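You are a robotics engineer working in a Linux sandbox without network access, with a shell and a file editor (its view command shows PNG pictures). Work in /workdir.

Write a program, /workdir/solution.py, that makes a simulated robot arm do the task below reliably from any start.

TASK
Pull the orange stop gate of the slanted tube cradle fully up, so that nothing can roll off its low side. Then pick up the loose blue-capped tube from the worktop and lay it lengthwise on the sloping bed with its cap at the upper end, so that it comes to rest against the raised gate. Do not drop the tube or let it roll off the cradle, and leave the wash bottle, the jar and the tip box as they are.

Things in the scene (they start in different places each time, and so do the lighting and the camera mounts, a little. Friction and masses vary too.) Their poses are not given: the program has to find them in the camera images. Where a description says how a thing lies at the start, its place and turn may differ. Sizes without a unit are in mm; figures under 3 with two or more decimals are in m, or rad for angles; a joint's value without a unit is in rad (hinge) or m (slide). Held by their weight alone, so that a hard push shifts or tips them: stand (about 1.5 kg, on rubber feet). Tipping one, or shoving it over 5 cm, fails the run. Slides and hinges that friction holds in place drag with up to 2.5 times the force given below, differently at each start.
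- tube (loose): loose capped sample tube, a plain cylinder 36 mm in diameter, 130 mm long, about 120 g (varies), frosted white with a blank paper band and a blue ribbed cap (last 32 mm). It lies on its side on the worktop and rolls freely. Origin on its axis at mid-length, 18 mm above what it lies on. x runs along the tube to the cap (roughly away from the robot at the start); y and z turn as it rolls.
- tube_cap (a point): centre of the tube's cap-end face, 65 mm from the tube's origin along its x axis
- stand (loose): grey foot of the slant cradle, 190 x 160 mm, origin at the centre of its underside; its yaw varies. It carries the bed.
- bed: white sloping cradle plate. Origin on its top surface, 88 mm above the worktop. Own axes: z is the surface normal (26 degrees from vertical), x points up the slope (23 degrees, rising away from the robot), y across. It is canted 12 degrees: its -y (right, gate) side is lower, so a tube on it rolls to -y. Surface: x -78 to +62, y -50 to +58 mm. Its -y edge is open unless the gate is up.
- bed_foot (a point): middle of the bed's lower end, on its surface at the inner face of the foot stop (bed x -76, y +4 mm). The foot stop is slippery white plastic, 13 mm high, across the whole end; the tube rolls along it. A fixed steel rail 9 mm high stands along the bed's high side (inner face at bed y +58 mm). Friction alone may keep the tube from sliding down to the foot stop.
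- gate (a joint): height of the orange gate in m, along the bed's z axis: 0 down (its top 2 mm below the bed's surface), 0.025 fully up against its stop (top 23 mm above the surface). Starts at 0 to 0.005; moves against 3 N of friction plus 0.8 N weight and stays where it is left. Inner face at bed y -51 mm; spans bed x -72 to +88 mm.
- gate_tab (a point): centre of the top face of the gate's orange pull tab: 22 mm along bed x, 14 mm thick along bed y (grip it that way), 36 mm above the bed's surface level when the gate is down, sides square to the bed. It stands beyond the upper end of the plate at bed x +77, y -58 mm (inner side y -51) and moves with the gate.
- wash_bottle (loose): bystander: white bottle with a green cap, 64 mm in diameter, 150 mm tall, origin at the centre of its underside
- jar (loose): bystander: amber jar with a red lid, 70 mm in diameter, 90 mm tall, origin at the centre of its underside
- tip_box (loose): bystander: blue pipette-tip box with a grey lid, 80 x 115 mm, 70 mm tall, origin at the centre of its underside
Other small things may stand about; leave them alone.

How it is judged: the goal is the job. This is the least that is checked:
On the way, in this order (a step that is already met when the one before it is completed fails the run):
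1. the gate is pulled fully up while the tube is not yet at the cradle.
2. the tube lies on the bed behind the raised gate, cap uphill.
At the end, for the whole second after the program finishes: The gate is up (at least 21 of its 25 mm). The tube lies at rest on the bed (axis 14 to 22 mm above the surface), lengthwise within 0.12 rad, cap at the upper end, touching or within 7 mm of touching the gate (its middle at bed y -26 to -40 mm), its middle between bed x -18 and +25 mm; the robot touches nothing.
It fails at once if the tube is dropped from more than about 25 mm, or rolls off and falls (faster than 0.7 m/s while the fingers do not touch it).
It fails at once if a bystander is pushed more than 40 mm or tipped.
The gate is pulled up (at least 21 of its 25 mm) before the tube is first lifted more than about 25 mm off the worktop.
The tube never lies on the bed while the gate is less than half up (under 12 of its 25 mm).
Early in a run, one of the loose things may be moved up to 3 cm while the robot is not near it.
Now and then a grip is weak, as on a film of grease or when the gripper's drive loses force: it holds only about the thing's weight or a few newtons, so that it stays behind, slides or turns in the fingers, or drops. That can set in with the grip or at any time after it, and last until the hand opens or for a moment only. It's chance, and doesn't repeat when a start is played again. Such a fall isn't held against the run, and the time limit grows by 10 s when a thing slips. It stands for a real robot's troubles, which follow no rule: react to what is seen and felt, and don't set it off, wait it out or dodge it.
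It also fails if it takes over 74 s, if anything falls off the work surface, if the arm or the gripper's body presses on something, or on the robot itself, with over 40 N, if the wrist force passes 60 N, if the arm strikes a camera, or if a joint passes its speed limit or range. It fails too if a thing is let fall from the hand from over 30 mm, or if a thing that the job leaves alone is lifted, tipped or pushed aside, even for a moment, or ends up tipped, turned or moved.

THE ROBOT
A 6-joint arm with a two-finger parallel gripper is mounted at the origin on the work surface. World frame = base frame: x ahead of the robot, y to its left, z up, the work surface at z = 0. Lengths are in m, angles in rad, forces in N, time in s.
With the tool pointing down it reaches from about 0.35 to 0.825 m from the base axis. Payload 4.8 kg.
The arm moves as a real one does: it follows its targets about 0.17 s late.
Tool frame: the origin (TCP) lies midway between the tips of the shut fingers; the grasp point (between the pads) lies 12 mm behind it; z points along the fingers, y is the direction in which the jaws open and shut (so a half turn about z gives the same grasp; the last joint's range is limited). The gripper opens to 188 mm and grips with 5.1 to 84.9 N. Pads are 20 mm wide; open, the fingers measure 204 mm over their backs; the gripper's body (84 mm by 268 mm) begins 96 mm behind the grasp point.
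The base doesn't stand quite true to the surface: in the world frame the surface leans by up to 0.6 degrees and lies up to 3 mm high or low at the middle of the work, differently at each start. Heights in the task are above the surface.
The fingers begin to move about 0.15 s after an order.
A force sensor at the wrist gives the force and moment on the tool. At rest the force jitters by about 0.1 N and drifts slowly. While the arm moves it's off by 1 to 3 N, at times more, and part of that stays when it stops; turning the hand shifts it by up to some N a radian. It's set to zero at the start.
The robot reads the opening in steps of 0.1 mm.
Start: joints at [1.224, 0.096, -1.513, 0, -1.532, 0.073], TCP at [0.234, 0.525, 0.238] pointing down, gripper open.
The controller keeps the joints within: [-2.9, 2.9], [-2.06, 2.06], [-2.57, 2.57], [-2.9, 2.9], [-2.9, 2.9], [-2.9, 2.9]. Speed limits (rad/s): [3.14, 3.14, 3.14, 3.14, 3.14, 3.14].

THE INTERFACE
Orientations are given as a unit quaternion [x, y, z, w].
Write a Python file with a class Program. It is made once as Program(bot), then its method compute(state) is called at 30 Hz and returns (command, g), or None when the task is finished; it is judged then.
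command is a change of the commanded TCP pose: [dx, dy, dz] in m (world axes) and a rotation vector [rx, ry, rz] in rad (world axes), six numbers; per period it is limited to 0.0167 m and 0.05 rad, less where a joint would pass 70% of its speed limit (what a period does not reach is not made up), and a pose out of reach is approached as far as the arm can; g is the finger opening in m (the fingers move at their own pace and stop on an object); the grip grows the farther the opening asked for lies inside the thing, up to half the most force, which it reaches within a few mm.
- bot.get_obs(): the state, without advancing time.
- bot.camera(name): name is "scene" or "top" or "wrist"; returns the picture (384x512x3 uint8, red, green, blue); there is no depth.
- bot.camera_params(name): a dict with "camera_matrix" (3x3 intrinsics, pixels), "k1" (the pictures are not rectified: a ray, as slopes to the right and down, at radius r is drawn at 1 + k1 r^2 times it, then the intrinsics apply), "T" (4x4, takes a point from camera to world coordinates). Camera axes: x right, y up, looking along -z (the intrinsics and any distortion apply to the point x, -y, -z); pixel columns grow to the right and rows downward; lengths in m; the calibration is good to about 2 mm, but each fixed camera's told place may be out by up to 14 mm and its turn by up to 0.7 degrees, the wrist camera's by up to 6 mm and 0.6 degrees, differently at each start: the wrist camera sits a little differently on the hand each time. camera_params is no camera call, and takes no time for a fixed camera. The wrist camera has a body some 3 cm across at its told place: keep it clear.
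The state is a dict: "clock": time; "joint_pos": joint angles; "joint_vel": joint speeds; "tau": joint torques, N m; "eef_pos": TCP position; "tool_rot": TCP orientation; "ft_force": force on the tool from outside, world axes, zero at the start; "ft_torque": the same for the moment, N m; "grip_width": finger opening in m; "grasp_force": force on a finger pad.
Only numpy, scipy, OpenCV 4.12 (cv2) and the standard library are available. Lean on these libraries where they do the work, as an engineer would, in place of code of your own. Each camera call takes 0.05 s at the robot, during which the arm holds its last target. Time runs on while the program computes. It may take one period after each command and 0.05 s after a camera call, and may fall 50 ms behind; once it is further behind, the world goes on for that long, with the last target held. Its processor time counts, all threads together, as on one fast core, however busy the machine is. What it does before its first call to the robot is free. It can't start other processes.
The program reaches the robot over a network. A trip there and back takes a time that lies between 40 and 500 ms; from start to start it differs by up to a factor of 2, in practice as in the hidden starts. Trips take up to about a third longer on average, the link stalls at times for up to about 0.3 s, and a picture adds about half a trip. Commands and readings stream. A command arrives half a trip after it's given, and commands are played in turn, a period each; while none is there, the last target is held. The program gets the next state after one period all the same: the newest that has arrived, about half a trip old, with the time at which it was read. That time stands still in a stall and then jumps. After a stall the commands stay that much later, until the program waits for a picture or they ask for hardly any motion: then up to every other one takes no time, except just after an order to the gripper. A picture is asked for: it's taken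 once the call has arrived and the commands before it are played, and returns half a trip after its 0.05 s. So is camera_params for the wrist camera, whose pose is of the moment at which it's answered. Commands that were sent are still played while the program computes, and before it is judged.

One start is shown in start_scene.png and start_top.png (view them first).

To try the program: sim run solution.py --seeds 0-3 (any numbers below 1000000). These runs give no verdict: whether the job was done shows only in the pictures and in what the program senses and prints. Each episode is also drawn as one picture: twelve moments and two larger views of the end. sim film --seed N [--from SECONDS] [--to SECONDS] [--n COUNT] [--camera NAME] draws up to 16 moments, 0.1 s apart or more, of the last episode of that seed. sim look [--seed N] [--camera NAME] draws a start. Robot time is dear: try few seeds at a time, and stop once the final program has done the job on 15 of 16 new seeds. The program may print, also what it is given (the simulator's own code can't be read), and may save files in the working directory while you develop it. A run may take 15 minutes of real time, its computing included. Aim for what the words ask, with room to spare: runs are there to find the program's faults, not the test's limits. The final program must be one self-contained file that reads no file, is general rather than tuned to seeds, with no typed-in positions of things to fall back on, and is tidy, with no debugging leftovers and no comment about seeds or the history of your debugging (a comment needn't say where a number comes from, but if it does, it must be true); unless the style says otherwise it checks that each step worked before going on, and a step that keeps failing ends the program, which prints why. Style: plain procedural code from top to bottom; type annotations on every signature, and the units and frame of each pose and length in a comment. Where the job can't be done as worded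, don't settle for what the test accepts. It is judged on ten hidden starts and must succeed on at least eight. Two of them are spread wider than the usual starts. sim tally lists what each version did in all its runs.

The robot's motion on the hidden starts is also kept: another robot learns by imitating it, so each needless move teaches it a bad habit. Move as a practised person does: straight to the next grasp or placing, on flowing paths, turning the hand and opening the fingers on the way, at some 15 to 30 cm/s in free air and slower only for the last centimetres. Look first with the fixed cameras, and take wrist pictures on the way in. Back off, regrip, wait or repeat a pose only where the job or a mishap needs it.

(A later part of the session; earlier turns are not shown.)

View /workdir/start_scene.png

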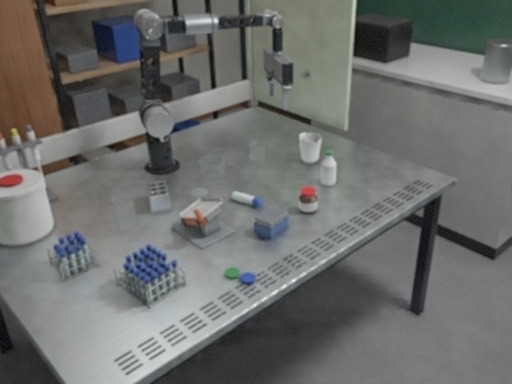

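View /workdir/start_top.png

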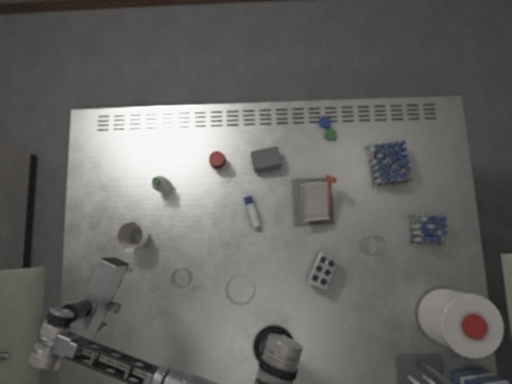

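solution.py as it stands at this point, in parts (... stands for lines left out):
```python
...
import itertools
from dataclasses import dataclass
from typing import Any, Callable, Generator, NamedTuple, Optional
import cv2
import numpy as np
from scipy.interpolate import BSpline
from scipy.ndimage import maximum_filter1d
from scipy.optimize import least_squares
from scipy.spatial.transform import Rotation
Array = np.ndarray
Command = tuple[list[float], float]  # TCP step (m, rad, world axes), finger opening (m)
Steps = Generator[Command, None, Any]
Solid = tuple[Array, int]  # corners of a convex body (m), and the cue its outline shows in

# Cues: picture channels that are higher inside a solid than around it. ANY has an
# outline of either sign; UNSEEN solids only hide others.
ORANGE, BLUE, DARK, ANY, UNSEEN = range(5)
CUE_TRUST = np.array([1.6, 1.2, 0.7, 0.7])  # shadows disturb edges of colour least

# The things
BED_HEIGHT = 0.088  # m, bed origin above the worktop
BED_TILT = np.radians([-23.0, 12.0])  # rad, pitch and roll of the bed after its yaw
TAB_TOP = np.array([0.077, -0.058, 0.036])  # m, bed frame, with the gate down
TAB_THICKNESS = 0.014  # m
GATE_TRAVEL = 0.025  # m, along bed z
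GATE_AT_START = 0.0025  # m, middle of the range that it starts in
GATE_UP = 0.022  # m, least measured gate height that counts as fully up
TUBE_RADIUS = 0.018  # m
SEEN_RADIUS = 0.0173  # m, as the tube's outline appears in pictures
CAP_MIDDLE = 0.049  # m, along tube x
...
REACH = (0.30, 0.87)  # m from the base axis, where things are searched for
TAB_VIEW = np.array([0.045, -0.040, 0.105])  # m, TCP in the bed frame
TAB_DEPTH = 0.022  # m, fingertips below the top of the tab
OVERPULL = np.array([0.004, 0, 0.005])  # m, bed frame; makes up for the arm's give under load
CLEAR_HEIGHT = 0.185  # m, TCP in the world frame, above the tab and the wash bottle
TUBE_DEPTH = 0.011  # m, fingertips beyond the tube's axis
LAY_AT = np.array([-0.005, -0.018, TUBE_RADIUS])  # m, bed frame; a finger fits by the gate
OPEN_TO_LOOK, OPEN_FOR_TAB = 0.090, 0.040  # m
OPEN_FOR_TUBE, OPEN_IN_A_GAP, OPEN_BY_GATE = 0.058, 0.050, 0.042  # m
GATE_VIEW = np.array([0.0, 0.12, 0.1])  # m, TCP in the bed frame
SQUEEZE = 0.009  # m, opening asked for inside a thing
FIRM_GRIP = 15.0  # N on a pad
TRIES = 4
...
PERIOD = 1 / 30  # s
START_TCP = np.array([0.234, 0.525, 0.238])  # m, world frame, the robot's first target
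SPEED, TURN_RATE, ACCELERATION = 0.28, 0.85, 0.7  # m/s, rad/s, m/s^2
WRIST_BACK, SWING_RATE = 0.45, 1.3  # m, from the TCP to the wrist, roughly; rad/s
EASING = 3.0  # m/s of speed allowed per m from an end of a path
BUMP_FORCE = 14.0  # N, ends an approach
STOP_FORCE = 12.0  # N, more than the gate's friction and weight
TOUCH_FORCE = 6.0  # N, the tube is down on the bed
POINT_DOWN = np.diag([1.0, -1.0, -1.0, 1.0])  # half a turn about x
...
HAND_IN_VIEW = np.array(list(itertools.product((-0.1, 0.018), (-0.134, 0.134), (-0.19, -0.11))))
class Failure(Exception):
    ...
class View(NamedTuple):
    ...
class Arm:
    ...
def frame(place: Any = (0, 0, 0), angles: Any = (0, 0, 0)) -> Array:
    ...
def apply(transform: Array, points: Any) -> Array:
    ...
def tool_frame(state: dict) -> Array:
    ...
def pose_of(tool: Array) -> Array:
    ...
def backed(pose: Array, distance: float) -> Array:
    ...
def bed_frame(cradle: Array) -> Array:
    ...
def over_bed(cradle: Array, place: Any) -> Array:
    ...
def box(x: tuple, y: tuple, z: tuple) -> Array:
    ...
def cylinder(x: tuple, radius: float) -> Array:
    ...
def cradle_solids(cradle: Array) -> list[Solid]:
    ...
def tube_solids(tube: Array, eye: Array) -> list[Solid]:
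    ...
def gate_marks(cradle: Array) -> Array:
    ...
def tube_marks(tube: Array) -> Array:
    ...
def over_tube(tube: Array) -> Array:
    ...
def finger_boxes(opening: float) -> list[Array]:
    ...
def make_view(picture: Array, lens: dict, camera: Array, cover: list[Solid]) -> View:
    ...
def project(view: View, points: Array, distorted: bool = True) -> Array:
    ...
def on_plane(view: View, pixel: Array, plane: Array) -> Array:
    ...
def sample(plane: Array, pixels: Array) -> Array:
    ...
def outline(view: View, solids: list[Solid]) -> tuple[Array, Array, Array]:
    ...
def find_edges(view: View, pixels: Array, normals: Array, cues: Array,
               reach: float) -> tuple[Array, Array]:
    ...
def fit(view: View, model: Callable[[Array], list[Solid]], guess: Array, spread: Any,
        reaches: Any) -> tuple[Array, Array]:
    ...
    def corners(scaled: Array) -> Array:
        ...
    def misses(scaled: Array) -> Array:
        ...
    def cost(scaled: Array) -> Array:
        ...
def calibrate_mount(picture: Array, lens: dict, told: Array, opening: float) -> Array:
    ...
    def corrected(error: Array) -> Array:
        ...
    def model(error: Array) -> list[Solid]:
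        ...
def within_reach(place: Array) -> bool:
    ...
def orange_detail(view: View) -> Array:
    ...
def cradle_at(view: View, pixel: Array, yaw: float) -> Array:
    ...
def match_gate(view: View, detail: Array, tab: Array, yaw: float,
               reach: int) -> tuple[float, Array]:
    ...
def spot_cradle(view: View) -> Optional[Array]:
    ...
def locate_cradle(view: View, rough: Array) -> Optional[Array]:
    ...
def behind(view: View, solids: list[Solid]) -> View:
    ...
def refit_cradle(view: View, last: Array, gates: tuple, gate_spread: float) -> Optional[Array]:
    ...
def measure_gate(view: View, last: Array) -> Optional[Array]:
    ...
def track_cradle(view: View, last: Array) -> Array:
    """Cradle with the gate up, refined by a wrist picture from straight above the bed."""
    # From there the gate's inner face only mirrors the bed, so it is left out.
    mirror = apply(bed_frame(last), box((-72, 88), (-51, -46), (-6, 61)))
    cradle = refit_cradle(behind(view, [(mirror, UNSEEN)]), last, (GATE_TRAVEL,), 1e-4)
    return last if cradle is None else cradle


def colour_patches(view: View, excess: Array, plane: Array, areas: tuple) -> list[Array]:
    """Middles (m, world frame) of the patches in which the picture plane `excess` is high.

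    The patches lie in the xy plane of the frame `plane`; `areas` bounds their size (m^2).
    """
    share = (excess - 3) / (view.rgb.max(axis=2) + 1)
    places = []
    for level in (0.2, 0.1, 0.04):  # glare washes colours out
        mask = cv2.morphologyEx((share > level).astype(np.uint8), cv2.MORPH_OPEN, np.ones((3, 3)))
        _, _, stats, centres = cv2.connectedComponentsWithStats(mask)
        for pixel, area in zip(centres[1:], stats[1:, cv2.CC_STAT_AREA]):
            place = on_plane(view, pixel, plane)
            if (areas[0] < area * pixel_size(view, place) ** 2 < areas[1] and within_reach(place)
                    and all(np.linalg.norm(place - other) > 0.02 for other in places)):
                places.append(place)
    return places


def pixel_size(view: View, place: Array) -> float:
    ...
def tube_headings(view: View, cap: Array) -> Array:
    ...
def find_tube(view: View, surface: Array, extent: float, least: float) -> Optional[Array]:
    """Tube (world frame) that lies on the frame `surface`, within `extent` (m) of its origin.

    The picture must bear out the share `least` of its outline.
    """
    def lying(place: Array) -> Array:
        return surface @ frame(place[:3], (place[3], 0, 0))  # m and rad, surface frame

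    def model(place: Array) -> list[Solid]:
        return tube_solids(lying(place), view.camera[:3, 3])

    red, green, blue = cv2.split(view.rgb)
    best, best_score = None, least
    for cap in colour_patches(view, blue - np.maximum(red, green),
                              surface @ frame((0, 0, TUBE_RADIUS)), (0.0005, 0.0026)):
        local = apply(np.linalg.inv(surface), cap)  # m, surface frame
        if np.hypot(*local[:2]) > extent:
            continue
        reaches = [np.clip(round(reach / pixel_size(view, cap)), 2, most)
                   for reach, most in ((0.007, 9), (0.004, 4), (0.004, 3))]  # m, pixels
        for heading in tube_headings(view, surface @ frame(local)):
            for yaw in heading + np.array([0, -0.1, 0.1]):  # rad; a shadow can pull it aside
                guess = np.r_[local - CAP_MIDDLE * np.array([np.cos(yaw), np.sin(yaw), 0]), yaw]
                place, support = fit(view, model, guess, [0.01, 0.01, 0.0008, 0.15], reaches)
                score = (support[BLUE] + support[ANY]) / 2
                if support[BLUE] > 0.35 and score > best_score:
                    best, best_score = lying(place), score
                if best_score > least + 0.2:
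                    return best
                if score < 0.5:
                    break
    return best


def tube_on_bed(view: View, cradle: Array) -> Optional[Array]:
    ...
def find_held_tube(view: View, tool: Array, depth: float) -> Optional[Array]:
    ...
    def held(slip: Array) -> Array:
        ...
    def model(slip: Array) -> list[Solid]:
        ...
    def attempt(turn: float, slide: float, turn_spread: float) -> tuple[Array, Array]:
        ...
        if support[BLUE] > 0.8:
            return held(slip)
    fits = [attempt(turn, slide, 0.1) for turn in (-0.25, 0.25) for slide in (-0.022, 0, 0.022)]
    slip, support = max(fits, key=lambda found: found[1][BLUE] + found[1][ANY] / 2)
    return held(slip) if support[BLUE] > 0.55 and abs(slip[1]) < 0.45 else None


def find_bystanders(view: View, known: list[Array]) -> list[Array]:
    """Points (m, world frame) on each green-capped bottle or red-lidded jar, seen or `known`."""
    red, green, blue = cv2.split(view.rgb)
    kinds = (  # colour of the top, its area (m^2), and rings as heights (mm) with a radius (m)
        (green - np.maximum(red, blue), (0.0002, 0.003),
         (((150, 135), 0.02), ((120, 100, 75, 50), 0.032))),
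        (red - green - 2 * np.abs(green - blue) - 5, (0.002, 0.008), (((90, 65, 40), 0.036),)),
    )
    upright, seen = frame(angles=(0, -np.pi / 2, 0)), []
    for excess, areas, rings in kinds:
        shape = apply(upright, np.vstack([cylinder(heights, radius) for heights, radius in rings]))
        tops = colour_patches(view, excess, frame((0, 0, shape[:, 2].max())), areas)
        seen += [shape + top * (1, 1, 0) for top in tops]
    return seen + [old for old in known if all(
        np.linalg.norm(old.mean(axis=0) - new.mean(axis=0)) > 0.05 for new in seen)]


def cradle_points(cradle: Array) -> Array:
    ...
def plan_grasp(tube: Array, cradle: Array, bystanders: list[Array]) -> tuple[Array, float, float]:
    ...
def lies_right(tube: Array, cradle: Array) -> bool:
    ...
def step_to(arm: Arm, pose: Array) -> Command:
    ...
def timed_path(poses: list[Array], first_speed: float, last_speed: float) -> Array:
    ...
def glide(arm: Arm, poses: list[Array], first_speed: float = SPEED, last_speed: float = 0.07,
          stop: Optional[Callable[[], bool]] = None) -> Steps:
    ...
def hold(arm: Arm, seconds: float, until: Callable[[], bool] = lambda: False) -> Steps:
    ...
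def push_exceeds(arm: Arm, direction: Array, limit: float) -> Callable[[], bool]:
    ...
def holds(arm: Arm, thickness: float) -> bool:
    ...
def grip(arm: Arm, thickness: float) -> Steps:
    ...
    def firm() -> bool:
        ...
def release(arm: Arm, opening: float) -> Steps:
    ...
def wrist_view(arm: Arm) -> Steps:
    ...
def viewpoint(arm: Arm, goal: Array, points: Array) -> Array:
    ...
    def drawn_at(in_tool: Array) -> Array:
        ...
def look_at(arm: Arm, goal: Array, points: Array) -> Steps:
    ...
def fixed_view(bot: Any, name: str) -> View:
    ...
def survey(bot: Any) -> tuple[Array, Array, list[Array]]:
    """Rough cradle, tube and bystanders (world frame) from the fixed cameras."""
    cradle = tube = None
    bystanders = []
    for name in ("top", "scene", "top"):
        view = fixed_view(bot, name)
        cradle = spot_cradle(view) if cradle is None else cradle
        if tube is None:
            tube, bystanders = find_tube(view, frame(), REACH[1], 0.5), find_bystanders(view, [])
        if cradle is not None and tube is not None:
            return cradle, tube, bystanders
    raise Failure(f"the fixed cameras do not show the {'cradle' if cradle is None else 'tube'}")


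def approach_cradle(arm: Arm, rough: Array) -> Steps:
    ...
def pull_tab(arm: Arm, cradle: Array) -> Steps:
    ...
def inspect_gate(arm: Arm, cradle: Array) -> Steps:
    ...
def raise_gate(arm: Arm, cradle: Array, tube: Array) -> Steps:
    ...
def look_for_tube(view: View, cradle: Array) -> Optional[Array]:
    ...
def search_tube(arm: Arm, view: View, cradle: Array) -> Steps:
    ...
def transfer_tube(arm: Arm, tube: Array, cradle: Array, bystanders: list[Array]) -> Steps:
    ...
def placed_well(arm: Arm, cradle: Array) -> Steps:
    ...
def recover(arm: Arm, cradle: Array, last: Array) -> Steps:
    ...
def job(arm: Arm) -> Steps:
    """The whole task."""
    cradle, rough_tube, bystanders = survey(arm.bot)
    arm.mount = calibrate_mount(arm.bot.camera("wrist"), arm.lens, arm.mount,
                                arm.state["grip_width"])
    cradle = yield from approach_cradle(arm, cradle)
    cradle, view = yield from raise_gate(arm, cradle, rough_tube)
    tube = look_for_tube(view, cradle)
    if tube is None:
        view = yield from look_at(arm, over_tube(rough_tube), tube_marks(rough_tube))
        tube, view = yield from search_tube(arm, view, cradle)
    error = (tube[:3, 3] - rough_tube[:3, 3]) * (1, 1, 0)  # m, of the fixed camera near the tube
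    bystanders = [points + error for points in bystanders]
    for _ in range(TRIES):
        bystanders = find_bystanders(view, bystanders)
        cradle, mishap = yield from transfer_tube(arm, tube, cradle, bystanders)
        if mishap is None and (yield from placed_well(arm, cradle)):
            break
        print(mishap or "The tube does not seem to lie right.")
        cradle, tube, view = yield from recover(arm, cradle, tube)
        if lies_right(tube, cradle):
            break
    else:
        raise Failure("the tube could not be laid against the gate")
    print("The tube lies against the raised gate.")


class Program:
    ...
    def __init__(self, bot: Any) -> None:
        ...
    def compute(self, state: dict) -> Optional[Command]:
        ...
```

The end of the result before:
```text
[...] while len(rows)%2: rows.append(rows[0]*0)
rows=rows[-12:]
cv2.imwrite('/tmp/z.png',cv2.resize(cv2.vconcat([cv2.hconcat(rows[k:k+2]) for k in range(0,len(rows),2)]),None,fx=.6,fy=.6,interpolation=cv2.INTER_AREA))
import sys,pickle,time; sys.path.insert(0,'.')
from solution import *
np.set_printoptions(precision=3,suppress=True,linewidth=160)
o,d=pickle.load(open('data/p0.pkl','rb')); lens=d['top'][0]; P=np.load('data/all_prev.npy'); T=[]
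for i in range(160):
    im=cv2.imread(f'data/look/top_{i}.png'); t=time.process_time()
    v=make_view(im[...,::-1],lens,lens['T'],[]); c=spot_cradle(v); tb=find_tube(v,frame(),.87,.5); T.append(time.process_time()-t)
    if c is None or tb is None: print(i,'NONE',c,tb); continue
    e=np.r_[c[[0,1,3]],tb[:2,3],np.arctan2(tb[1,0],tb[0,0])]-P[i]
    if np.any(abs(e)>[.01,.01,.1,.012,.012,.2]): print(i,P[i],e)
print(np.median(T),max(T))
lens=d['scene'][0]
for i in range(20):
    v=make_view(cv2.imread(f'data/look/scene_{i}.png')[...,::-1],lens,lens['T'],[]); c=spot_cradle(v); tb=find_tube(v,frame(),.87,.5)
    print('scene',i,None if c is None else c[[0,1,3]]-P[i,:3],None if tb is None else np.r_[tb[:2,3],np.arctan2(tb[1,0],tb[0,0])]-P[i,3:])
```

```bash
cd /workdir && cat dev/show.py; cat > dev/byst.py <<'E'
import sys,pickle,glob; sys.path.insert(0,'.'); sys.path.insert(0,'dev')
from show import *
np.set_printoptions(precision=3,suppress=True,linewidth=200)
def patches(view):
    red,green,blue=cv2.split(view.rgb); ex=green-np.maximum(red,blue); share=(ex-3)/(view.rgb.max(axis=2)+1); out=[]
    for level in (0.2,0.1,0.04):
        mask=cv2.morphologyEx((share>level).astype(np.uint8),cv2.MORPH_OPEN,np.ones((3,3)))
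        n,lab,stats,cs=cv2.connectedComponentsWithStats(mask)
        for k in range(1,n):
            p=on_plane(view,cs[k],frame((0,0,.15))); a=stats[k,4]*pixel_size(view,p)**2
            if .0002<a<.003 and within_reach(p) and all(np.linalg.norm(p-o[0])>.02 for o in out):
                out.append((p,level,round(a*1e6),round(float(share[lab==k].max()),2),round(stats[k,4]/stats[k,2]/stats[k,3],2),round(float(view.rgb[lab==k].mean()))))
    return out
for f in sorted(glob.glob('data/run_*.pkl'))[1:]:
    R=pickle.load(open(f,'rb')); V=views(R); print(f)
    for i in (0,3):
        for p in patches(V[i]): print('   ',i,p)
o,d=pickle.load(open('data/p0.pkl','rb')); lens=d['top'][0]
for i in range(160):
    v=make_view(cv2.imread(f'data/look/top_{i}.png')[...,::-1],lens,lens['T'],[])
    for p in patches(v):
        if p[1]<.1: print(i,p)
E
OMP_NUM_THREADS=1 python3 dev/byst.py
```

```text
import sys,pickle,glob; sys.path.insert(0,'.')
from solution import *
def views(R):
    V={}
    for i,(n,im,lens,o) in enumerate(R['pics']):
        if n=='wrist':
            T=tool_frame(o); V[i]=make_view(im,lens,T@R['mount'],[(apply(T,p),UNSEEN) for p in (box((-100,18),(-134,134),(-190,-110)),*finger_boxes(o['grip_width']))])
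        else: V[i]=make_view(im,lens,np.array(lens['T']),[])
    return V
def draw(v,im,so,sc=2):
    big=cv2.resize(cv2.convertScaleAbs(im[...,::-1],alpha=110/np.median(im)),None,fx=sc,fy=sc,interpolation=cv2.INTER_CUBIC)
    if so:
        so=v.cover+so; mix,n,c=outline(v,so)
        for p in project(v,mix@np.vstack([s for s,_ in so])): cv2.circle(big,tuple(((p+.5)*sc-.5).round().astype(int).tolist()),1,(0,255,0),-1)
    return big
def sheet(R,sc=2):
    V=views(R); out=[]
    for i in range(2,len(R['pics'])):
        so=[]
        for n,k,a,r,_ in R['ev']:
            if k!=i or r is None: continue
            if n.endswith('cradle') or n=='measure_gate': so=so+cradle_solids(r)
            if n=='find_tube': so=tube_solids(r,V[i].camera[:3,3])+so
            if n=='find_held_tube': so=tube_solids(a[0]@r,V[i].camera[:3,3])+so
        out.append(draw(V[i],R['pics'][i][1],so,sc))
    return out
if __name__=='__main__':
    f=sys.argv[1] if sys.argv[1]!='-' else sorted(glob.glob('data/run_*.pkl'))[-1]
    I=[i[:680,:] for i in sheet(pickle.load(open(f,"rb")),2)]
    while len(I)%2: I.append(I[0]*0)
    cv2.imwrite('/tmp/z.png',cv2.vconcat([cv2.hconcat(I[k:k+2]) for k in range(0,len(I),2)]))
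data/run_222607544.pkl
    0 (array([ 0.802, -0.241,  0.15 ]), 0.2, 447, 0.24, np.float64(0.86), 78)
    0 (array([0.766, 0.226, 0.15 ]), 0.1, 473, 0.19, np.float64(0.92), 92)
data/run_222847048.pkl
    0 (array([ 0.806, -0.255,  0.15 ]), 0.2, 225, 0.22, np.float64(0.94), 103)
    0 (array([0.639, 0.383, 0.15 ]), 0.1, 327, 0.17, np.float64(0.92), 93)
data/run_222847244.pkl
    0 (array([ 0.783, -0.216,  0.15 ]), 0.2, 572, 0.25, np.float64(0.8), 91)
    0 (array([0.756, 0.095, 0.15 ]), 0.1, 526, 0.19, np.float64(0.86), 104)
data/run_222847273.pkl
    0 (array([ 0.81 , -0.238,  0.15 ]), 0.2, 485, 0.24, np.float64(0.89), 87)
    0 (array([0.766, 0.256, 0.15 ]), 0.1, 386, 0.18, np.float64(0.87), 102)
data/run_222847974.pkl
    0 (array([ 0.806, -0.251,  0.15 ]), 0.2, 329, 0.23, np.float64(0.92), 80)
    0 (array([0.752, 0.006, 0.15 ]), 0.1, 367, 0.18, np.float64(0.87), 89)
    3 (array([0.743, 0.021, 0.15 ]), 0.2, 543, 0.31, np.float64(0.78), 70)
data/run_223176884.pkl
    0 (array([ 0.798, -0.251,  0.15 ]), 0.2, 637, 0.26, np.float64(0.88), 93)
    0 (array([0.662, 0.439, 0.15 ]), 0.1, 289, 0.15, np.float64(1.0), 117)
data/run_223176961.pkl
    0 (array([ 0.788, -0.238,  0.15 ]), 0.2, 653, 0.27, np.float64(0.92), 91)
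    0 (array([0.626, 0.451, 0.15 ]), 0.1, 526, 0.19, np.float64(0.9), 117)
data/run_223178042.pkl
    0 (array([ 0.784, -0.236,  0.15 ]), 0.04, 470, 0.06, np.float64(0.89), 152)
    0 (array([0.755, 0.176, 0.15 ]), 0.04, 700, 0.13, np.float64(0.86), 100)
data/run_223178524.pkl
    0 (array([ 0.823, -0.233,  0.15 ]), 0.2, 217, 0.22, np.float64(0.94), 90)
    0 (array([0.655, 0.486, 0.15 ]), 0.1, 440, 0.17, np.float64(0.86), 87)
data/run_223200825.pkl
    0 (array([ 0.814, -0.244,  0.15 ]), 0.2, 628, 0.26, np.float64(0.88), 88)
    0 (array([0.78 , 0.103, 0.15 ]), 0.1, 319, 0.16, np.float64(0.88), 108)
data/run_223201091.pkl
    0 (array([ 0.802, -0.228,  0.15 ]), 0.1, 1130, 0.21, np.float64(0.84), 83)
    0 (array([0.736, 0.093, 0.15 ]), 0.04, 562, 0.11, np.float64(0.8), 104)
    3 (array([0.727, 0.081, 0.15 ]), 0.2, 243, 0.26, np.float64(0.7), 76)
    3 (array([0.478, 0.165, 0.15 ]), 0.04, 314, 0.07, np.float64(0.51), 72)
    3 (array([ 0.45 , -0.126,  0.15 ]), 0.04, 385, 0.07, np.float64(0.7), 68)
15 (array([ 0.802, -0.262,  0.15 ]), 0.04, 678, 0.07, np.float64(0.84), 153)
15 (array([0.763, 0.031, 0.15 ]), 0.04, 543, 0.12, np.float64(0.9), 110)
19 (array([0.727, 0.207, 0.15 ]), 0.04, 511, 0.12, np.float64(1.0), 97)
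21 (array([0.653, 0.473, 0.15 ]), 0.04, 474, 0.1, np.float64(0.94), 115)
24 (array([0.665, 0.382, 0.15 ]), 0.04, 433, 0.09, np.float64(0.86), 136)
25 (array([ 0.822, -0.238,  0.15 ]), 0.04, 464, 0.06, np.float64(0.89), 152)
25 (array([0.791, 0.172, 0.15 ]), 0.04, 648, 0.14, np.float64(0.92), 99)
34 (array([ 0.787, -0.247,  0.15 ]), 0.04, 819, 0.09, np.float64(0.89), 134)
34 (array([0.767, 0.217, 0.15 ]), 0.04, 573, 0.13, np.float64(0.82), 95)
36 (array([0.729, 0.202, 0.15 ]), 0.04, 624, 0.13, np.float64(0.9), 109)
44 (array([0.642, 0.388, 0.15 ]), 0.04, 584, 0.12, np.float64(0.86), 121)
49 (array([0.723, 0.215, 0.15 ]), 0.04, 468, 0.11, np.float64(0.92), 112)
50 (array([0.742, 0.073, 0.15 ]), 0.04, 640, 0.13, np.float64(0.92), 98)
60 (array([0.651, 0.392, 0.15 ]), 0.04, 585, 0.12, np.float64(0.86), 92)
63 (array([0.635, 0.469, 0.15 ]), 0.04, 680, 0.12, np.float64(0.77), 110)
69 (array([0.742, 0.058, 0.15 ]), 0.04, 640, 0.13, np.float64(0.92), 97)
71 (array([0.636, 0.435, 0.15 ]), 0.04, 375, 0.08, np.float64(0.9), 148)
74 (array([0.713, 0.224, 0.15 ]), 0.04, 594, 0.13, np.float64(0.86), 111)
79 (array([ 0.792, -0.261,  0.15 ]), 0.04, 604, 0.07, np.float64(0.86), 125)
79 (array([0.732, 0.201, 0.15 ]), 0.04, 540, 0.12, np.float64(0.78), 90)
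83 (array([0.779, 0.18 , 0.15 ]), 0.04, 575, 0.13, np.float64(0.82), 86)
85 (array([ 0.792, -0.239,  0.15 ]), 0.04, 935, 0.11, np.float64(0.8), 125)
85 (array([0.748, 0.041, 0.15 ]), 0.04, 456, 0.1, np.float64(0.89), 115)
92 (array([0.785, 0.08 , 0.15 ]), 0.04, 647, 0.13, np.float64(0.92), 103)
96 (array([0.706, 0.222, 0.15 ]), 0.04, 663, 0.13, np.float64(0.84), 105)
102 (array([0.698, 0.222, 0.15 ]), 0.04, 620, 0.13, np.float64(0.79), 111)
108 (array([0.71 , 0.261, 0.15 ]), 0.04, 579, 0.13, np.float64(0.84), 96)
122 (array([ 0.776, -0.021,  0.15 ]), 0.04, 502, 0.1, np.float64(0.83), 113)
125 (array([0.658, 0.4  , 0.15 ]), 0.04, 531, 0.1, np.float64(0.78), 121)
126 (array([0.785, 0.024, 0.15 ]), 0.04, 561, 0.1, np.float64(0.8), 113)
127 (array([0.75 , 0.069, 0.15 ]), 0.04, 642, 0.12, np.float64(0.92), 122)
132 (array([0.605, 0.416, 0.15 ]), 0.04, 551, 0.1, np.float64(0.82), 126)
133 (array([0.582, 0.404, 0.15 ]), 0.04, 534, 0.11, np.float64(0.8), 129)
138 (array([0.632, 0.429, 0.15 ]), 0.04, 305, 0.06, np.float64(0.88), 135)
139 (array([ 0.798, -0.01 ,  0.15 ]), 0.04, 490, 0.12, np.float64(0.94), 112)
140 (array([0.754, 0.238, 0.15 ]), 0.04, 457, 0.13, np.float64(0.89), 95)
146 (array([0.734, 0.081, 0.15 ]), 0.04, 540, 0.11, np.float64(0.78), 105)
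151 (array([0.676, 0.417, 0.15 ]), 0.04, 210, 0.06, np.float64(0.94), 161)
158 (array([0.627, 0.452, 0.15 ]), 0.04, 374, 0.08, np.float64(0.9), 130)
```

```bash
cd /workdir && python3 - <<'E'
s=open('solution.py').read()
def rep(a,b):
    global s
    assert s.count(a)==1,(s.count(a),a)
    s=s.replace(a,b)
rep('''CUE_TRUST = np.array([1.6, 1.2, 0.7, 0.7])  # shadows disturb edges of colour least
''','''CUE_TRUST = np.array([1.6, 1.2, 0.7, 0.7])  # shadows disturb edges of colour least
VIVID, WASHED_OUT = (0.2, 0.1), (0.2, 0.1, 0.04)  # saturations at which colours are looked for
''')
rep('''def colour_patches(view: View, excess: Array, plane: Array, areas: tuple) -> list[Array]:
''','''def colour_patches(view: View, excess: Array, levels: tuple, plane: Array,
                   areas: tuple) -> list[Array]:
''')
rep('''    for level in (0.2, 0.1, 0.04):  # glare washes colours out
''','''    for level in levels:
''')
rep('''colour_patches(view, blue - np.maximum(red, green),
''','''colour_patches(view, blue - np.maximum(red, green), WASHED_OUT,
''')
rep('''def find_bystanders(view: View, known: list[Array]) -> list[Array]:''','''def find_bystanders(view: View, levels: tuple, known: list[Array]) -> list[Array]:''')
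rep('''colour_patches(view, excess, frame((0, 0, shape[:, 2].max())), areas)''','''colour_patches(view, excess, levels, frame((0, 0, shape[:, 2].max())), areas)''')
rep('''            tube, bystanders = find_tube(view, frame(), REACH[1], 0.5), find_bystanders(view, [])
''','''            tube = find_tube(view, frame(), REACH[1], 0.5)
            bystanders = find_bystanders(view, WASHED_OUT, [])
''')
rep('''    cradle, rough_tube, bystanders = survey(arm.bot)
''','''    rough_cradle, rough_tube, bystanders = survey(arm.bot)
''')
rep('''    cradle = yield from approach_cradle(arm, cradle)
    cradle, view''','''    cradle = yield from approach_cradle(arm, rough_cradle)
    cradle_error = cradle[:2] - rough_cradle[:2]  # m, world frame
    cradle, view''')
rep('''    error = (tube[:3, 3] - rough_tube[:3, 3]) * (1, 1, 0)  # m, of the fixed camera near the tube
    bystanders = [points + error for points in bystanders]
''','''    # Either thing may have been moved since the survey; the other shows the fixed camera's error.
    error = min(cradle_error, tube[:2, 3] - rough_tube[:2, 3], key=np.linalg.norm)  # m, world frame
    bystanders = [points + (*error, 0) for points in bystanders]
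''')
rep('''find_bystanders(view, bystanders)''','''find_bystanders(view, VIVID, bystanders)''')
open('solution.py','w').write(s)
E
grep -n find_bystanders dev/*.py; sed -i 's/find_bystanders(\([a-z]*\),\[\])/find_bystanders(\1,WASHED_OUT,[])/' dev/clear.py; awk 'length>100{print FILENAME": "FNR}' solution.py; python3 -m pyflakes solution.py 2>&1 | head; sim run dev/rec.py --seeds 5,61,113,52
```

```text
dev/clear.py:13:    v=make_view(cv2.imread(f'data/look/top_{i}.png')[...,::-1],lens,lens['T'],[]); c=spot_cradle(v); t=find_tube(v,frame(),.87,.5); bl=[x for x in find_bystanders(v,[]) if np.hypot(*(x.mean(0)[:2]-(.86,-.29)))>.08]; b=np.vstack(bl+[np.empty((0,3))])
solution.py: 478
solution.py: 867
seed 5: ran (20.34 s, 0.4 s of it while the program computed)
  peaks (forces smoothed over 0.04 s; joint_speed as a share of its limit): {'wrist_N': 11.32, 'joint_speed': 0.42}
  printed:
     0.00 spot_cradle [ 0.62   -0.1592  0.0881 -0.141   0.0025] sup [array([0.47, 0.  , 0.84, 1.  ])] 0.06s
     0.00 find_tube [ 0.5951  0.2554  0.018  -0.9586  0.      0.    ] sup [array([0.  , 1.  , 0.  , 0.53])] 0.06s
     0.00 calibrate_mount [ 0.0804  0.0185 -0.203   1.5689 -0.0018  2.8763] sup [array([0.  , 0.  , 0.89, 0.  ]), array([0.  , 0.  , 0.88, 0.  ]), array([0.  , 0.  , 0.88, 0.  ])] 0.26s
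     4.56 locate_cradle [ 0.6283 -0.1593  0.0846 -0.147   0.0025] sup [array([0.96, 0.  , 0.76, 0.98])] 0.06s
     9.74 measure_gate [ 0.6291 -0.1599  0.0844 -0.1465  0.0243] sup [array([0.99, 0.  , 0.68, 1.  ])] 0.05s
    The gate is 24 mm up.
     9.74 find_tube [ 0.6096  0.2433  0.0156 -0.922   0.      0.    ] sup [array([0.  , 0.91, 0.  , 1.  ])] 0.05s
     9.74 plan_grasp (array([ 0.6096,  0.2433,  0.0046, -0.922 ,  0.    ,  0.    ]), 0.058, 0.011) sup [] 0.01s
    15.82 find_held_tube [ 0.0013  0.     -0.0102  0.     -0.0006  3.1416] sup [array([0.  , 1.  , 0.  , 0.92])] 0.04s
    15.82 track_cradle [ 0.6283 -0.1598  0.0846 -0.1468  0.025 ] sup [array([1.  , 0.  , 0.64, 0.89])] 0.06s
    18.75 find_tube [ 0.6092 -0.1938  0.0898 -0.1552 -0.3998  0.2127] sup [array([0.  , 1.  , 0.  , 0.94])] 0.03s
    18.75 track_cradle [ 0.6286 -0.1605  0.0837 -0.1428  0.025 ] sup [array([0.94, 0.  , 0.85, 0.8 ])] 0.04s
       tube in bed [-0.0109 -0.0325  0.0185 -0.0115 -0.0008 -0.0015]
    18.75 lies_right True sup [] 0.00s
    The tube lies against the raised gate.
    /workdir/data/run_223854382.pkl
seed 61: ran (19.71 s, 0.26 s of it while the program computed)
  peaks (forces smoothed over 0.04 s; joint_speed as a share of its limit): {'wrist_N': 12.97, 'joint_speed': 0.47}
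  printed:
     0.00 spot_cradle [ 0.4969 -0.1959  0.0881  0.1766  0.0025] sup [array([0.59, 0.  , 0.6 , 0.25])] 0.07s
     0.00 find_tube [ 0.6157  0.1305  0.018  -1.0328  0.      0.    ] sup [array([0.  , 0.87, 0.  , 0.7 ])] 0.06s
     0.00 calibrate_mount [ 0.0873  0.0228 -0.2019  1.569  -0.0022  2.876 ] sup [array([0.  , 0.  , 0.97, 0.  ])] 0.04s
     4.28 locate_cradle [ 0.481  -0.1797  0.0857  0.1575  0.0025] sup [array([1.  , 0.  , 0.27, 0.88])] 0.04s
     9.27 measure_gate [ 0.4847 -0.1792  0.0857  0.1611  0.0238] sup [array([0.96, 0.  , 0.32, 0.65])] 0.06s
    The gate is 24 mm up.
     9.27 find_tube [ 0.6059  0.1338  0.0163 -0.9236  0.      0.    ] sup [array([0.  , 0.94, 0.  , 0.98])] 0.05s
     9.27 plan_grasp (array([ 0.6059,  0.1338,  0.0053, -0.9236,  0.    ,  0.    ]), 0.058, 0.011) sup [] 0.01s
    15.13 find_held_tube [ 0.0004  0.     -0.0092  0.     -0.0006  3.1416] sup [array([0.  , 0.97, 0.  , 0.96])] 0.03s
    15.13 track_cradle [ 0.4824 -0.18    0.0857  0.1683  0.025 ] sup [array([0.99, 0.  , 0.51, 0.75])] 0.04s
    18.08 find_tube [ 0.4748 -0.2179  0.0909  0.1558 -0.3989  0.2143] sup [array([0.  , 0.99, 0.  , 0.79])] 0.04s
    18.08 track_cradle [ 0.4817 -0.1802  0.0848  0.1704  0.025 ] sup [array([0.96, 0.  , 0.24, 0.91])] 0.05s
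       tube in bed [-0.0099 -0.0329  0.018  -0.0137 -0.0004 -0.0008]
    18.08 lies_right True sup [] 0.00s
    The tube lies against the raised gate.
    /workdir/data/run_223855089.pkl
seed 113: ran (20.62 s, 0.36 s of it while the program computed)
  peaks (forces smoothed over 0.04 s; joint_speed as a share of its limit): {'wrist_N': 12.83, 'joint_speed': 0.4}
  printed:
     0.00 spot_cradle [ 0.5193 -0.2771  0.0881  0.0871  0.0025] sup [array([0.3 , 0.  , 0.81, 1.  ])] 0.04s
     0.00 find_tube [ 0.6466  0.2154  0.018  -0.712   0.      0.    ] sup [array([0.  , 0.88, 0.  , 0.9 ])] 0.04s
     0.00 calibrate_mount [ 0.0793  0.0188 -0.2004  1.5666 -0.0029  2.876 ] sup [array([0.  , 0.  , 0.99, 0.  ])] 0.03s
     4.47 locate_cradle [ 0.5259 -0.2657  0.0873  0.0889  0.0025] sup [array([0.97, 0.  , 0.48, 1.  ])] 0.04s
     9.68 measure_gate [ 0.5288 -0.271   0.0878  0.1021  0.0249] sup [array([0.99, 0.  , 0.6 , 1.  ])] 0.05s
    The gate is 25 mm up.
     9.68 find_tube [ 0.6318  0.2083  0.0176 -0.7162  0.      0.    ] sup [array([0.  , 0.  , 0.  , 0.23]), array([0.  , 0.97, 0.  , 1.  ])] 0.07s
     9.68 plan_grasp (array([ 0.6318,  0.2083,  0.0066, -0.7162,  0.    ,  0.    ]), 0.058, 0.011) sup [] 0.00s
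    16.12 find_held_tube [-0.0025  0.     -0.0093  0.     -0.0006  3.1416] sup [array([0. , 1. , 0. , 0.6])] 0.04s
    16.12 track_cradle [ 0.5271 -0.2668  0.0877  0.1052  0.025 ] sup [array([1.  , 0.  , 0.46, 0.5 ])] 0.06s
    19.02 find_tube [ 0.5163 -0.3037  0.0931  0.0903 -0.3985  0.2152] sup [array([0.  , 1.  , 0.  , 0.17]), array([0.  , 1.  , 0.  , 0.25]), array([0.  , 1.  , 0.  , 0.17])] 0.12s
    19.02 track_cradle [ 0.527  -0.2668  0.0874  0.103   0.025 ] sup [array([0.98, 0.  , 0.38, 0.81])] 0.04s
       tube in bed [-0.0111 -0.0326  0.018  -0.012   0.0004  0.0009]
    19.02 lies_right True sup [] 0.00s
    The tube lies against the raised gate.
    /workdir/data/run_223854979.pkl
seed 52: ran (17.99 s, 0.42 s of it while the program computed)
  peaks (forces smoothed over 0.04 s; joint_speed as a share of its limit): {'wrist_N': 13.26, 'joint_speed': 0.37}
  printed:
     0.00 spot_cradle [ 0.5337 -0.0495  0.0881 -0.3383  0.0025] sup [array([0.5 , 0.  , 0.77, 0.75])] 0.05s
     0.00 find_tube [ 0.6239  0.0877  0.018  -0.3595  0.      0.    ] sup [array([0.  , 0.88, 0.  , 0.77])] 0.04s
     0.00 calibrate_mount [ 0.0881  0.0204 -0.2048  1.5717  0.0005  2.8773] sup [array([0.  , 0.  , 0.99, 0.  ])] 0.04s
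     3.73 locate_cradle [ 0.532  -0.0336  0.0857 -0.3375  0.0025] sup [array([1.  , 0.  , 0.52, 0.92])] 0.05s
     8.72 measure_gate [ 0.5303 -0.0362  0.084  -0.3265  0.0245] sup [array([0.94, 0.  , 0.63, 0.64])] 0.06s
    The gate is 25 mm up.
     8.72 find_tube [ 0.6208  0.132   0.0161 -0.3916  0.      0.    ] sup [array([0.  , 0.05, 0.  , 0.37]), array([0.  , 1.  , 0.  , 0.93])] 0.08s
     8.72 plan_grasp (array([ 0.6201,  0.1302,  0.0091, -0.3916,  0.    , -0.27  ]), 0.05, 0.007219999999999999) sup [] 0.02s
    13.53 find_held_tube [ 0.0004  0.     -0.0067  0.     -0.0002  3.1416] sup [array([0.  , 1.  , 0.  , 0.69])] 0.05s
    13.53 track_cradle [ 0.5302 -0.0355  0.0847 -0.3188  0.025 ] sup [array([1.  , 0.  , 0.17, 0.6 ])] 0.09s
    16.42 find_tube [ 0.5062 -0.0641  0.0906 -0.3414 -0.3969  0.2182] sup [array([0.  , 1.  , 0.  , 0.98])] 0.05s
    16.42 track_cradle [ 0.531  -0.0353  0.0855 -0.3267  0.025 ] sup [array([0.93, 0.  , 0.23, 0.56])] 0.05s
       tube in bed [-0.0111 -0.0324  0.0174 -0.0142  0.0016  0.0031]
    16.42 lies_right True sup [] 0.00s
    The tube lies against the raised gate.
    /workdir/data/run_223855583.pkl
seed 5 drawn, picture: /workdir/pics/film_18_5.png
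seed 52 drawn, picture: /workdir/pics/film_18_52.png
seed 61 drawn, picture: /workdir/pics/film_18_61.png
seed 113 drawn, picture: /workdir/pics/film_18_113.png
4 run
```

View /workdir/pics/film_18_61.png

```bash
cd /workdir && OMP_NUM_THREADS=1 python3 dev/summ.py data/run_22385*.pkl; sim tally | tail -3; cat dev/summ.py
```

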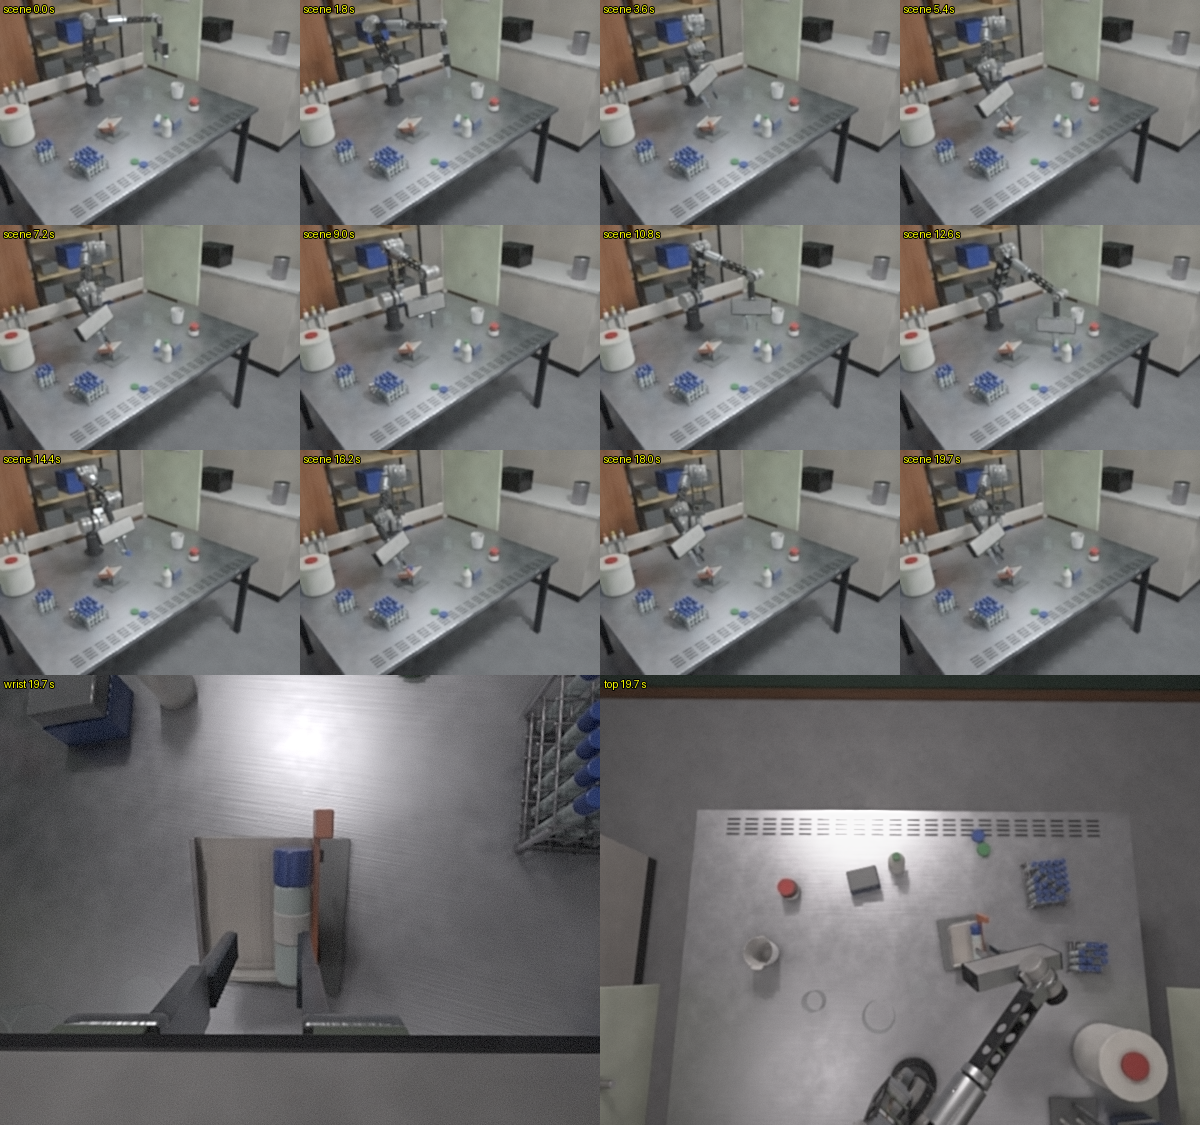

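```text
data/run_223854382.pkl start [233.3 527.0 235.3] t0 0.04 0.79
  jv 5 -1.33 15.0917
  Fmax 11.7 7.6
  at grip [ 78.8 -56.0  17.0] F [0.1 0.0 0.2]
  z  [ 0.1  0.1  0.3  1.1  4.0  7.1 11.7 15.7 19.1 21.8 24.0 25.5 26.2 26.5 26.5]
  Fz [-0.1  1.4  2.6  8.6  9.0  8.3  7.8  7.2  7.3  7.2  7.3  7.2  9.1  9.5 10.0]
  tube grip F [ 0.4 -0.7  0.2  4.3  2.2 -0.0  0.4 -0.6  1.0] err [0.6 0.0 0.7]
  lay x [-4.6 -5.3 -5.3 -5.3 -5.1 -5.0 -4.9 -4.8 -4.3 -4.3 -4.3 -4.3 -5.8 -6.2 -6.1 -6.7 -8.0]
  lay y [-10.4 -15.2 -17.4 -19.1 -19.0 -18.5 -17.9 -17.5 -17.3 -17.1 -17.1 -17.0 -15.8 -14.0 -14.6 -15.4 -15.9]
  lay z [41.1 32.4 25.7 20.6 16.3 13.1 11.2 10.5 10.4 10.4 10.4 10.4 11.6 16.4 25.0 35.1 47.5]
  lay Fz [-1.4 -0.6 -1.9 -1.3 -1.2 -1.7 -1.4 -0.5 -0.7 -0.2 -0.3 -0.8 -1.2 -1.4 -0.6  0.2 -0.1]
  lay Fy [-0.6 -0.9 -0.7 -1.0 -0.7 -0.6 -0.5 -0.3 -0.7 -0.7 -0.7 -0.7 -1.7 -0.5 -0.3  0.1 -0.3]
data/run_223854979.pkl start [233.2 526.8 235.4] t0 0.03 0.4
  jv 5 -1.24 15.3167
  Fmax 13.0 7.3583
  at grip [ 77.8 -58.2  17.4] F [-2.0  2.6  2.5]
  z  [-0.0 -0.0  0.1  0.4  4.1  9.0 13.9 17.5 21.4 23.2 23.3 23.9 24.4 25.3]
  Fz [-3.0 -1.6  0.9  6.7  6.4  6.2  5.1  5.2  4.7  8.3 10.7 10.8 11.5 11.8]
  tube grip F [ 0.1 -0.4  0.2  1.8  1.2 -0.0 -0.1 -0.2  0.8] err [0.6 0.1 0.7]
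  lay x [-2.7 -0.3 -0.0 -0.6 -1.0 -1.3 -1.3 -0.8 -1.4 -1.4 -1.4 -1.7 -2.6 -4.0 -2.6 -1.7 -1.0]
  lay y [-18.2 -19.9 -19.7 -19.0 -18.5 -18.2 -18.3 -18.8 -18.0 -17.9 -17.9 -17.5 -16.0 -13.7 -14.7 -15.3 -16.0]
  lay z [41.0 33.0 26.5 20.3 15.6 12.4 11.6 11.2  9.7  9.6  9.6  9.6 11.5 17.1 26.5 38.3 53.8]
  lay Fz [-1.1 -0.1 -0.6 -1.0 -0.9 -1.2  6.5  0.6 -0.3  0.4  0.3  0.9  0.1  0.8  0.1 -1.1  1.1]
  lay Fy [-0.4 -1.1 -0.2 -0.5 -0.6 -0.4  1.0 -0.7 -0.7 -0.1 -0.3 -0.7  0.2  2.1  0.2  0.5 -1.0]
data/run_223855089.pkl start [234.0 526.7 238.1] t0 0.04 0.51
  jv 5 1.49 8.5
  Fmax 12.9 7.1333
  at grip [ 77.7 -58.1  17.1] F [-0.6  2.5  2.3]
  z  [-0.0  0.0  0.0  0.2  3.3  8.0 12.4 16.6 20.2 22.5 23.2 23.9 24.6 25.2 25.7]
  Fz [-2.0 -1.9 -0.2  4.8  5.3  5.1  4.6  4.0  4.9  4.7 11.6 11.5 11.3 11.5 11.6]
  tube grip F [-0.3 -0.6  0.0 -2.0 -1.7  0.9 -0.3 -0.6  0.4] err [0.7 0.1 0.8]
  lay x [-3.5 -2.8 -2.5 -3.2 -3.5 -3.7 -3.8 -3.7 -3.5 -3.4 -3.4 -3.4 -3.4 -3.5 -4.8 -6.7 -5.5]
  lay y [-16.1 -19.7 -20.2 -19.4 -18.8 -18.3 -18.0 -17.9 -18.0 -18.0 -18.0 -18.0 -18.0 -17.9 -16.4 -13.8 -14.7]
  lay z [40.6 34.8 27.4 21.0 16.2 13.1 11.1 10.5 10.5 10.5 10.5 10.5 10.5 10.7 13.9 21.0 31.1]
  lay Fz [-1.3 -1.5 -1.6 -1.1 -0.9 -1.0 -1.7 -0.1  0.0  0.1  0.1  0.1 -0.2 -1.1 -1.2  0.0 -0.1]
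  lay Fy [-1.8 -1.1 -1.1 -1.1 -0.2 -0.5 -0.6 -0.2 -0.1 -0.2 -0.7 -0.7 -1.0 -0.8 -0.8 -0.5 -0.2]
data/run_223855583.pkl start [233.0 526.5 238.1] t0 0.06 0.47
  jv 1 -1.15 12.5083
  Fmax 13.9 6.6583
  at grip [ 78.5 -57.5  17.5] F [ 0.2 -0.7  1.5]
  z  [-0.0  0.0  0.4  2.4  5.6  9.6 12.7 16.3 19.1 21.4 23.1 23.7 24.4 24.9]
  Fz [-2.3 -0.9  7.3  7.1  6.8  7.7  6.8  8.1  6.4  7.1  8.8 10.4 12.3 11.9]
  tube grip F [-0.4  0.1 -0.7  0.3  0.1 -0.3 -0.3  0.1  0.8] err [0.7 0.0 0.9]
  lay x [-6.1 -6.1 -5.8 -5.6 -5.4 -5.4 -5.5 -5.3 -5.4 -5.3 -5.3 -5.6 -6.5 -7.1 -8.0 -9.2 -8.5]
  lay y [-14.1 -17.3 -18.9 -19.6 -20.2 -20.2 -19.7 -19.2 -18.9 -18.6 -18.6 -18.6 -17.8 -16.9 -16.7 -17.7 -18.1]
  lay z [41.4 33.5 26.2 21.4 17.6 14.3 12.7 12.1 11.9 11.9 11.9 12.2 15.9 20.4 28.8 37.5 50.7]
  lay Fz [-1.8 -0.9 -1.6 -1.9 -2.0 -1.1 -1.4 -0.5 -0.1  0.1  0.3 -1.4 -1.1 -2.0 -0.9 -0.4 -0.5]
  lay Fy [-1.1 -0.4  0.4  0.3  0.1 -1.0 -0.4 -0.1 -0.5 -0.6 -0.6 -0.6 -0.7 -0.0 -0.0  0.1 -0.7]
version 3, dev/rec.py: 2 runs, on seeds 0; peak wrist force 14 N, highest fall 0 mm, largest shift of a thing to be left alone 0 mm
version 4, dev/rec.py: 14 runs, on seeds 1-3,5,25,48,52,61,68,72,113,146,156; peak wrist force 34 N, highest fall 2 mm, largest shift of a thing to be left alone 21 mm
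The program as it stands hasn't run.
import sys,pickle,glob; sys.path.insert(0,'.')
from solution import *
np.set_printoptions(precision=1,suppress=True,linewidth=200,floatmode='fixed')
for f in sys.argv[1:]:
    R=pickle.load(open(f,'rb')); L=R['log']; print(f, 'start',L[0][0]['eef_pos']*1000,'t0',round(L[0][0]['clock'],2),round(L[1][0]['clock'],2))
    jv=np.array([s['joint_vel'] for s,_,_ in L]); i,j=np.unravel_index(np.abs(jv).argmax(),jv.shape); print('  jv',j,jv[i,j].round(2),L[i][0]['clock'])
    Fa=np.linalg.norm([s['ft_force'] for s,_,_ in L],axis=1); print('  Fmax',Fa.max().round(1),L[Fa.argmax()][0]['clock'])
    c=[e[3] for e in R['ev'] if e[0]=='locate_cradle' and e[3] is not None][-1]; Bi=np.linalg.inv(bed_frame(c))
    k=[i for i,(s,p,w) in enumerate(L) if s['grasp_force']>15 and s['grip_width']<.02]
    if k:
        F0=np.mean([L[i][0]['ft_force'] for i in range(k[0]-4,k[0]-1)],0)
        print('  at grip',apply(Bi,L[k[0]-2][0]['eef_pos'])*1000,'F',Bi[:3,:3]@(L[k[0]+3][0]['ft_force']-F0))
        print('  z ',np.array([apply(Bi,L[i][0]['eef_pos'])[2]-apply(Bi,L[k[0]][0]['eef_pos'])[2] for i in k[8::2]])*1000)
        print('  Fz',np.array([-(Bi[:3,:3]@(L[i][0]['ft_force']-F0))[2] for i in k[8::2]]))
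    k=[i for i,(s,p,w) in enumerate(L) if s['grasp_force']>15 and s['grip_width']>.03]
    tr=[e[3] for e in R['ev'] if e[0]=='track_cradle']
    if k and tr:
        print('  tube grip F',np.array([L[i][0]['ft_force'] for i in (k[0]-4,k[0]-1,k[0]+3)]).ravel(),'err',(L[k[0]][0]['eef_pos']-L[k[0]][1][:3])*1000)
        Bi=np.linalg.inv(bed_frame(tr[-1])); kk=range(k[-1]-20,min(k[-1]+30,len(L)),3)
        for a in range(3): print('  lay','xyz'[a],np.array([apply(Bi,L[i][0]['eef_pos'])[a] for i in kk])*1000)
        print('  lay Fz',np.array([(Bi[:3,:3]@L[i][0]['ft_force'])[2] for i in kk]));print('  lay Fy',np.array([(Bi[:3,:3]@L[i][0]['ft_force'])[1] for i in kk]))
```

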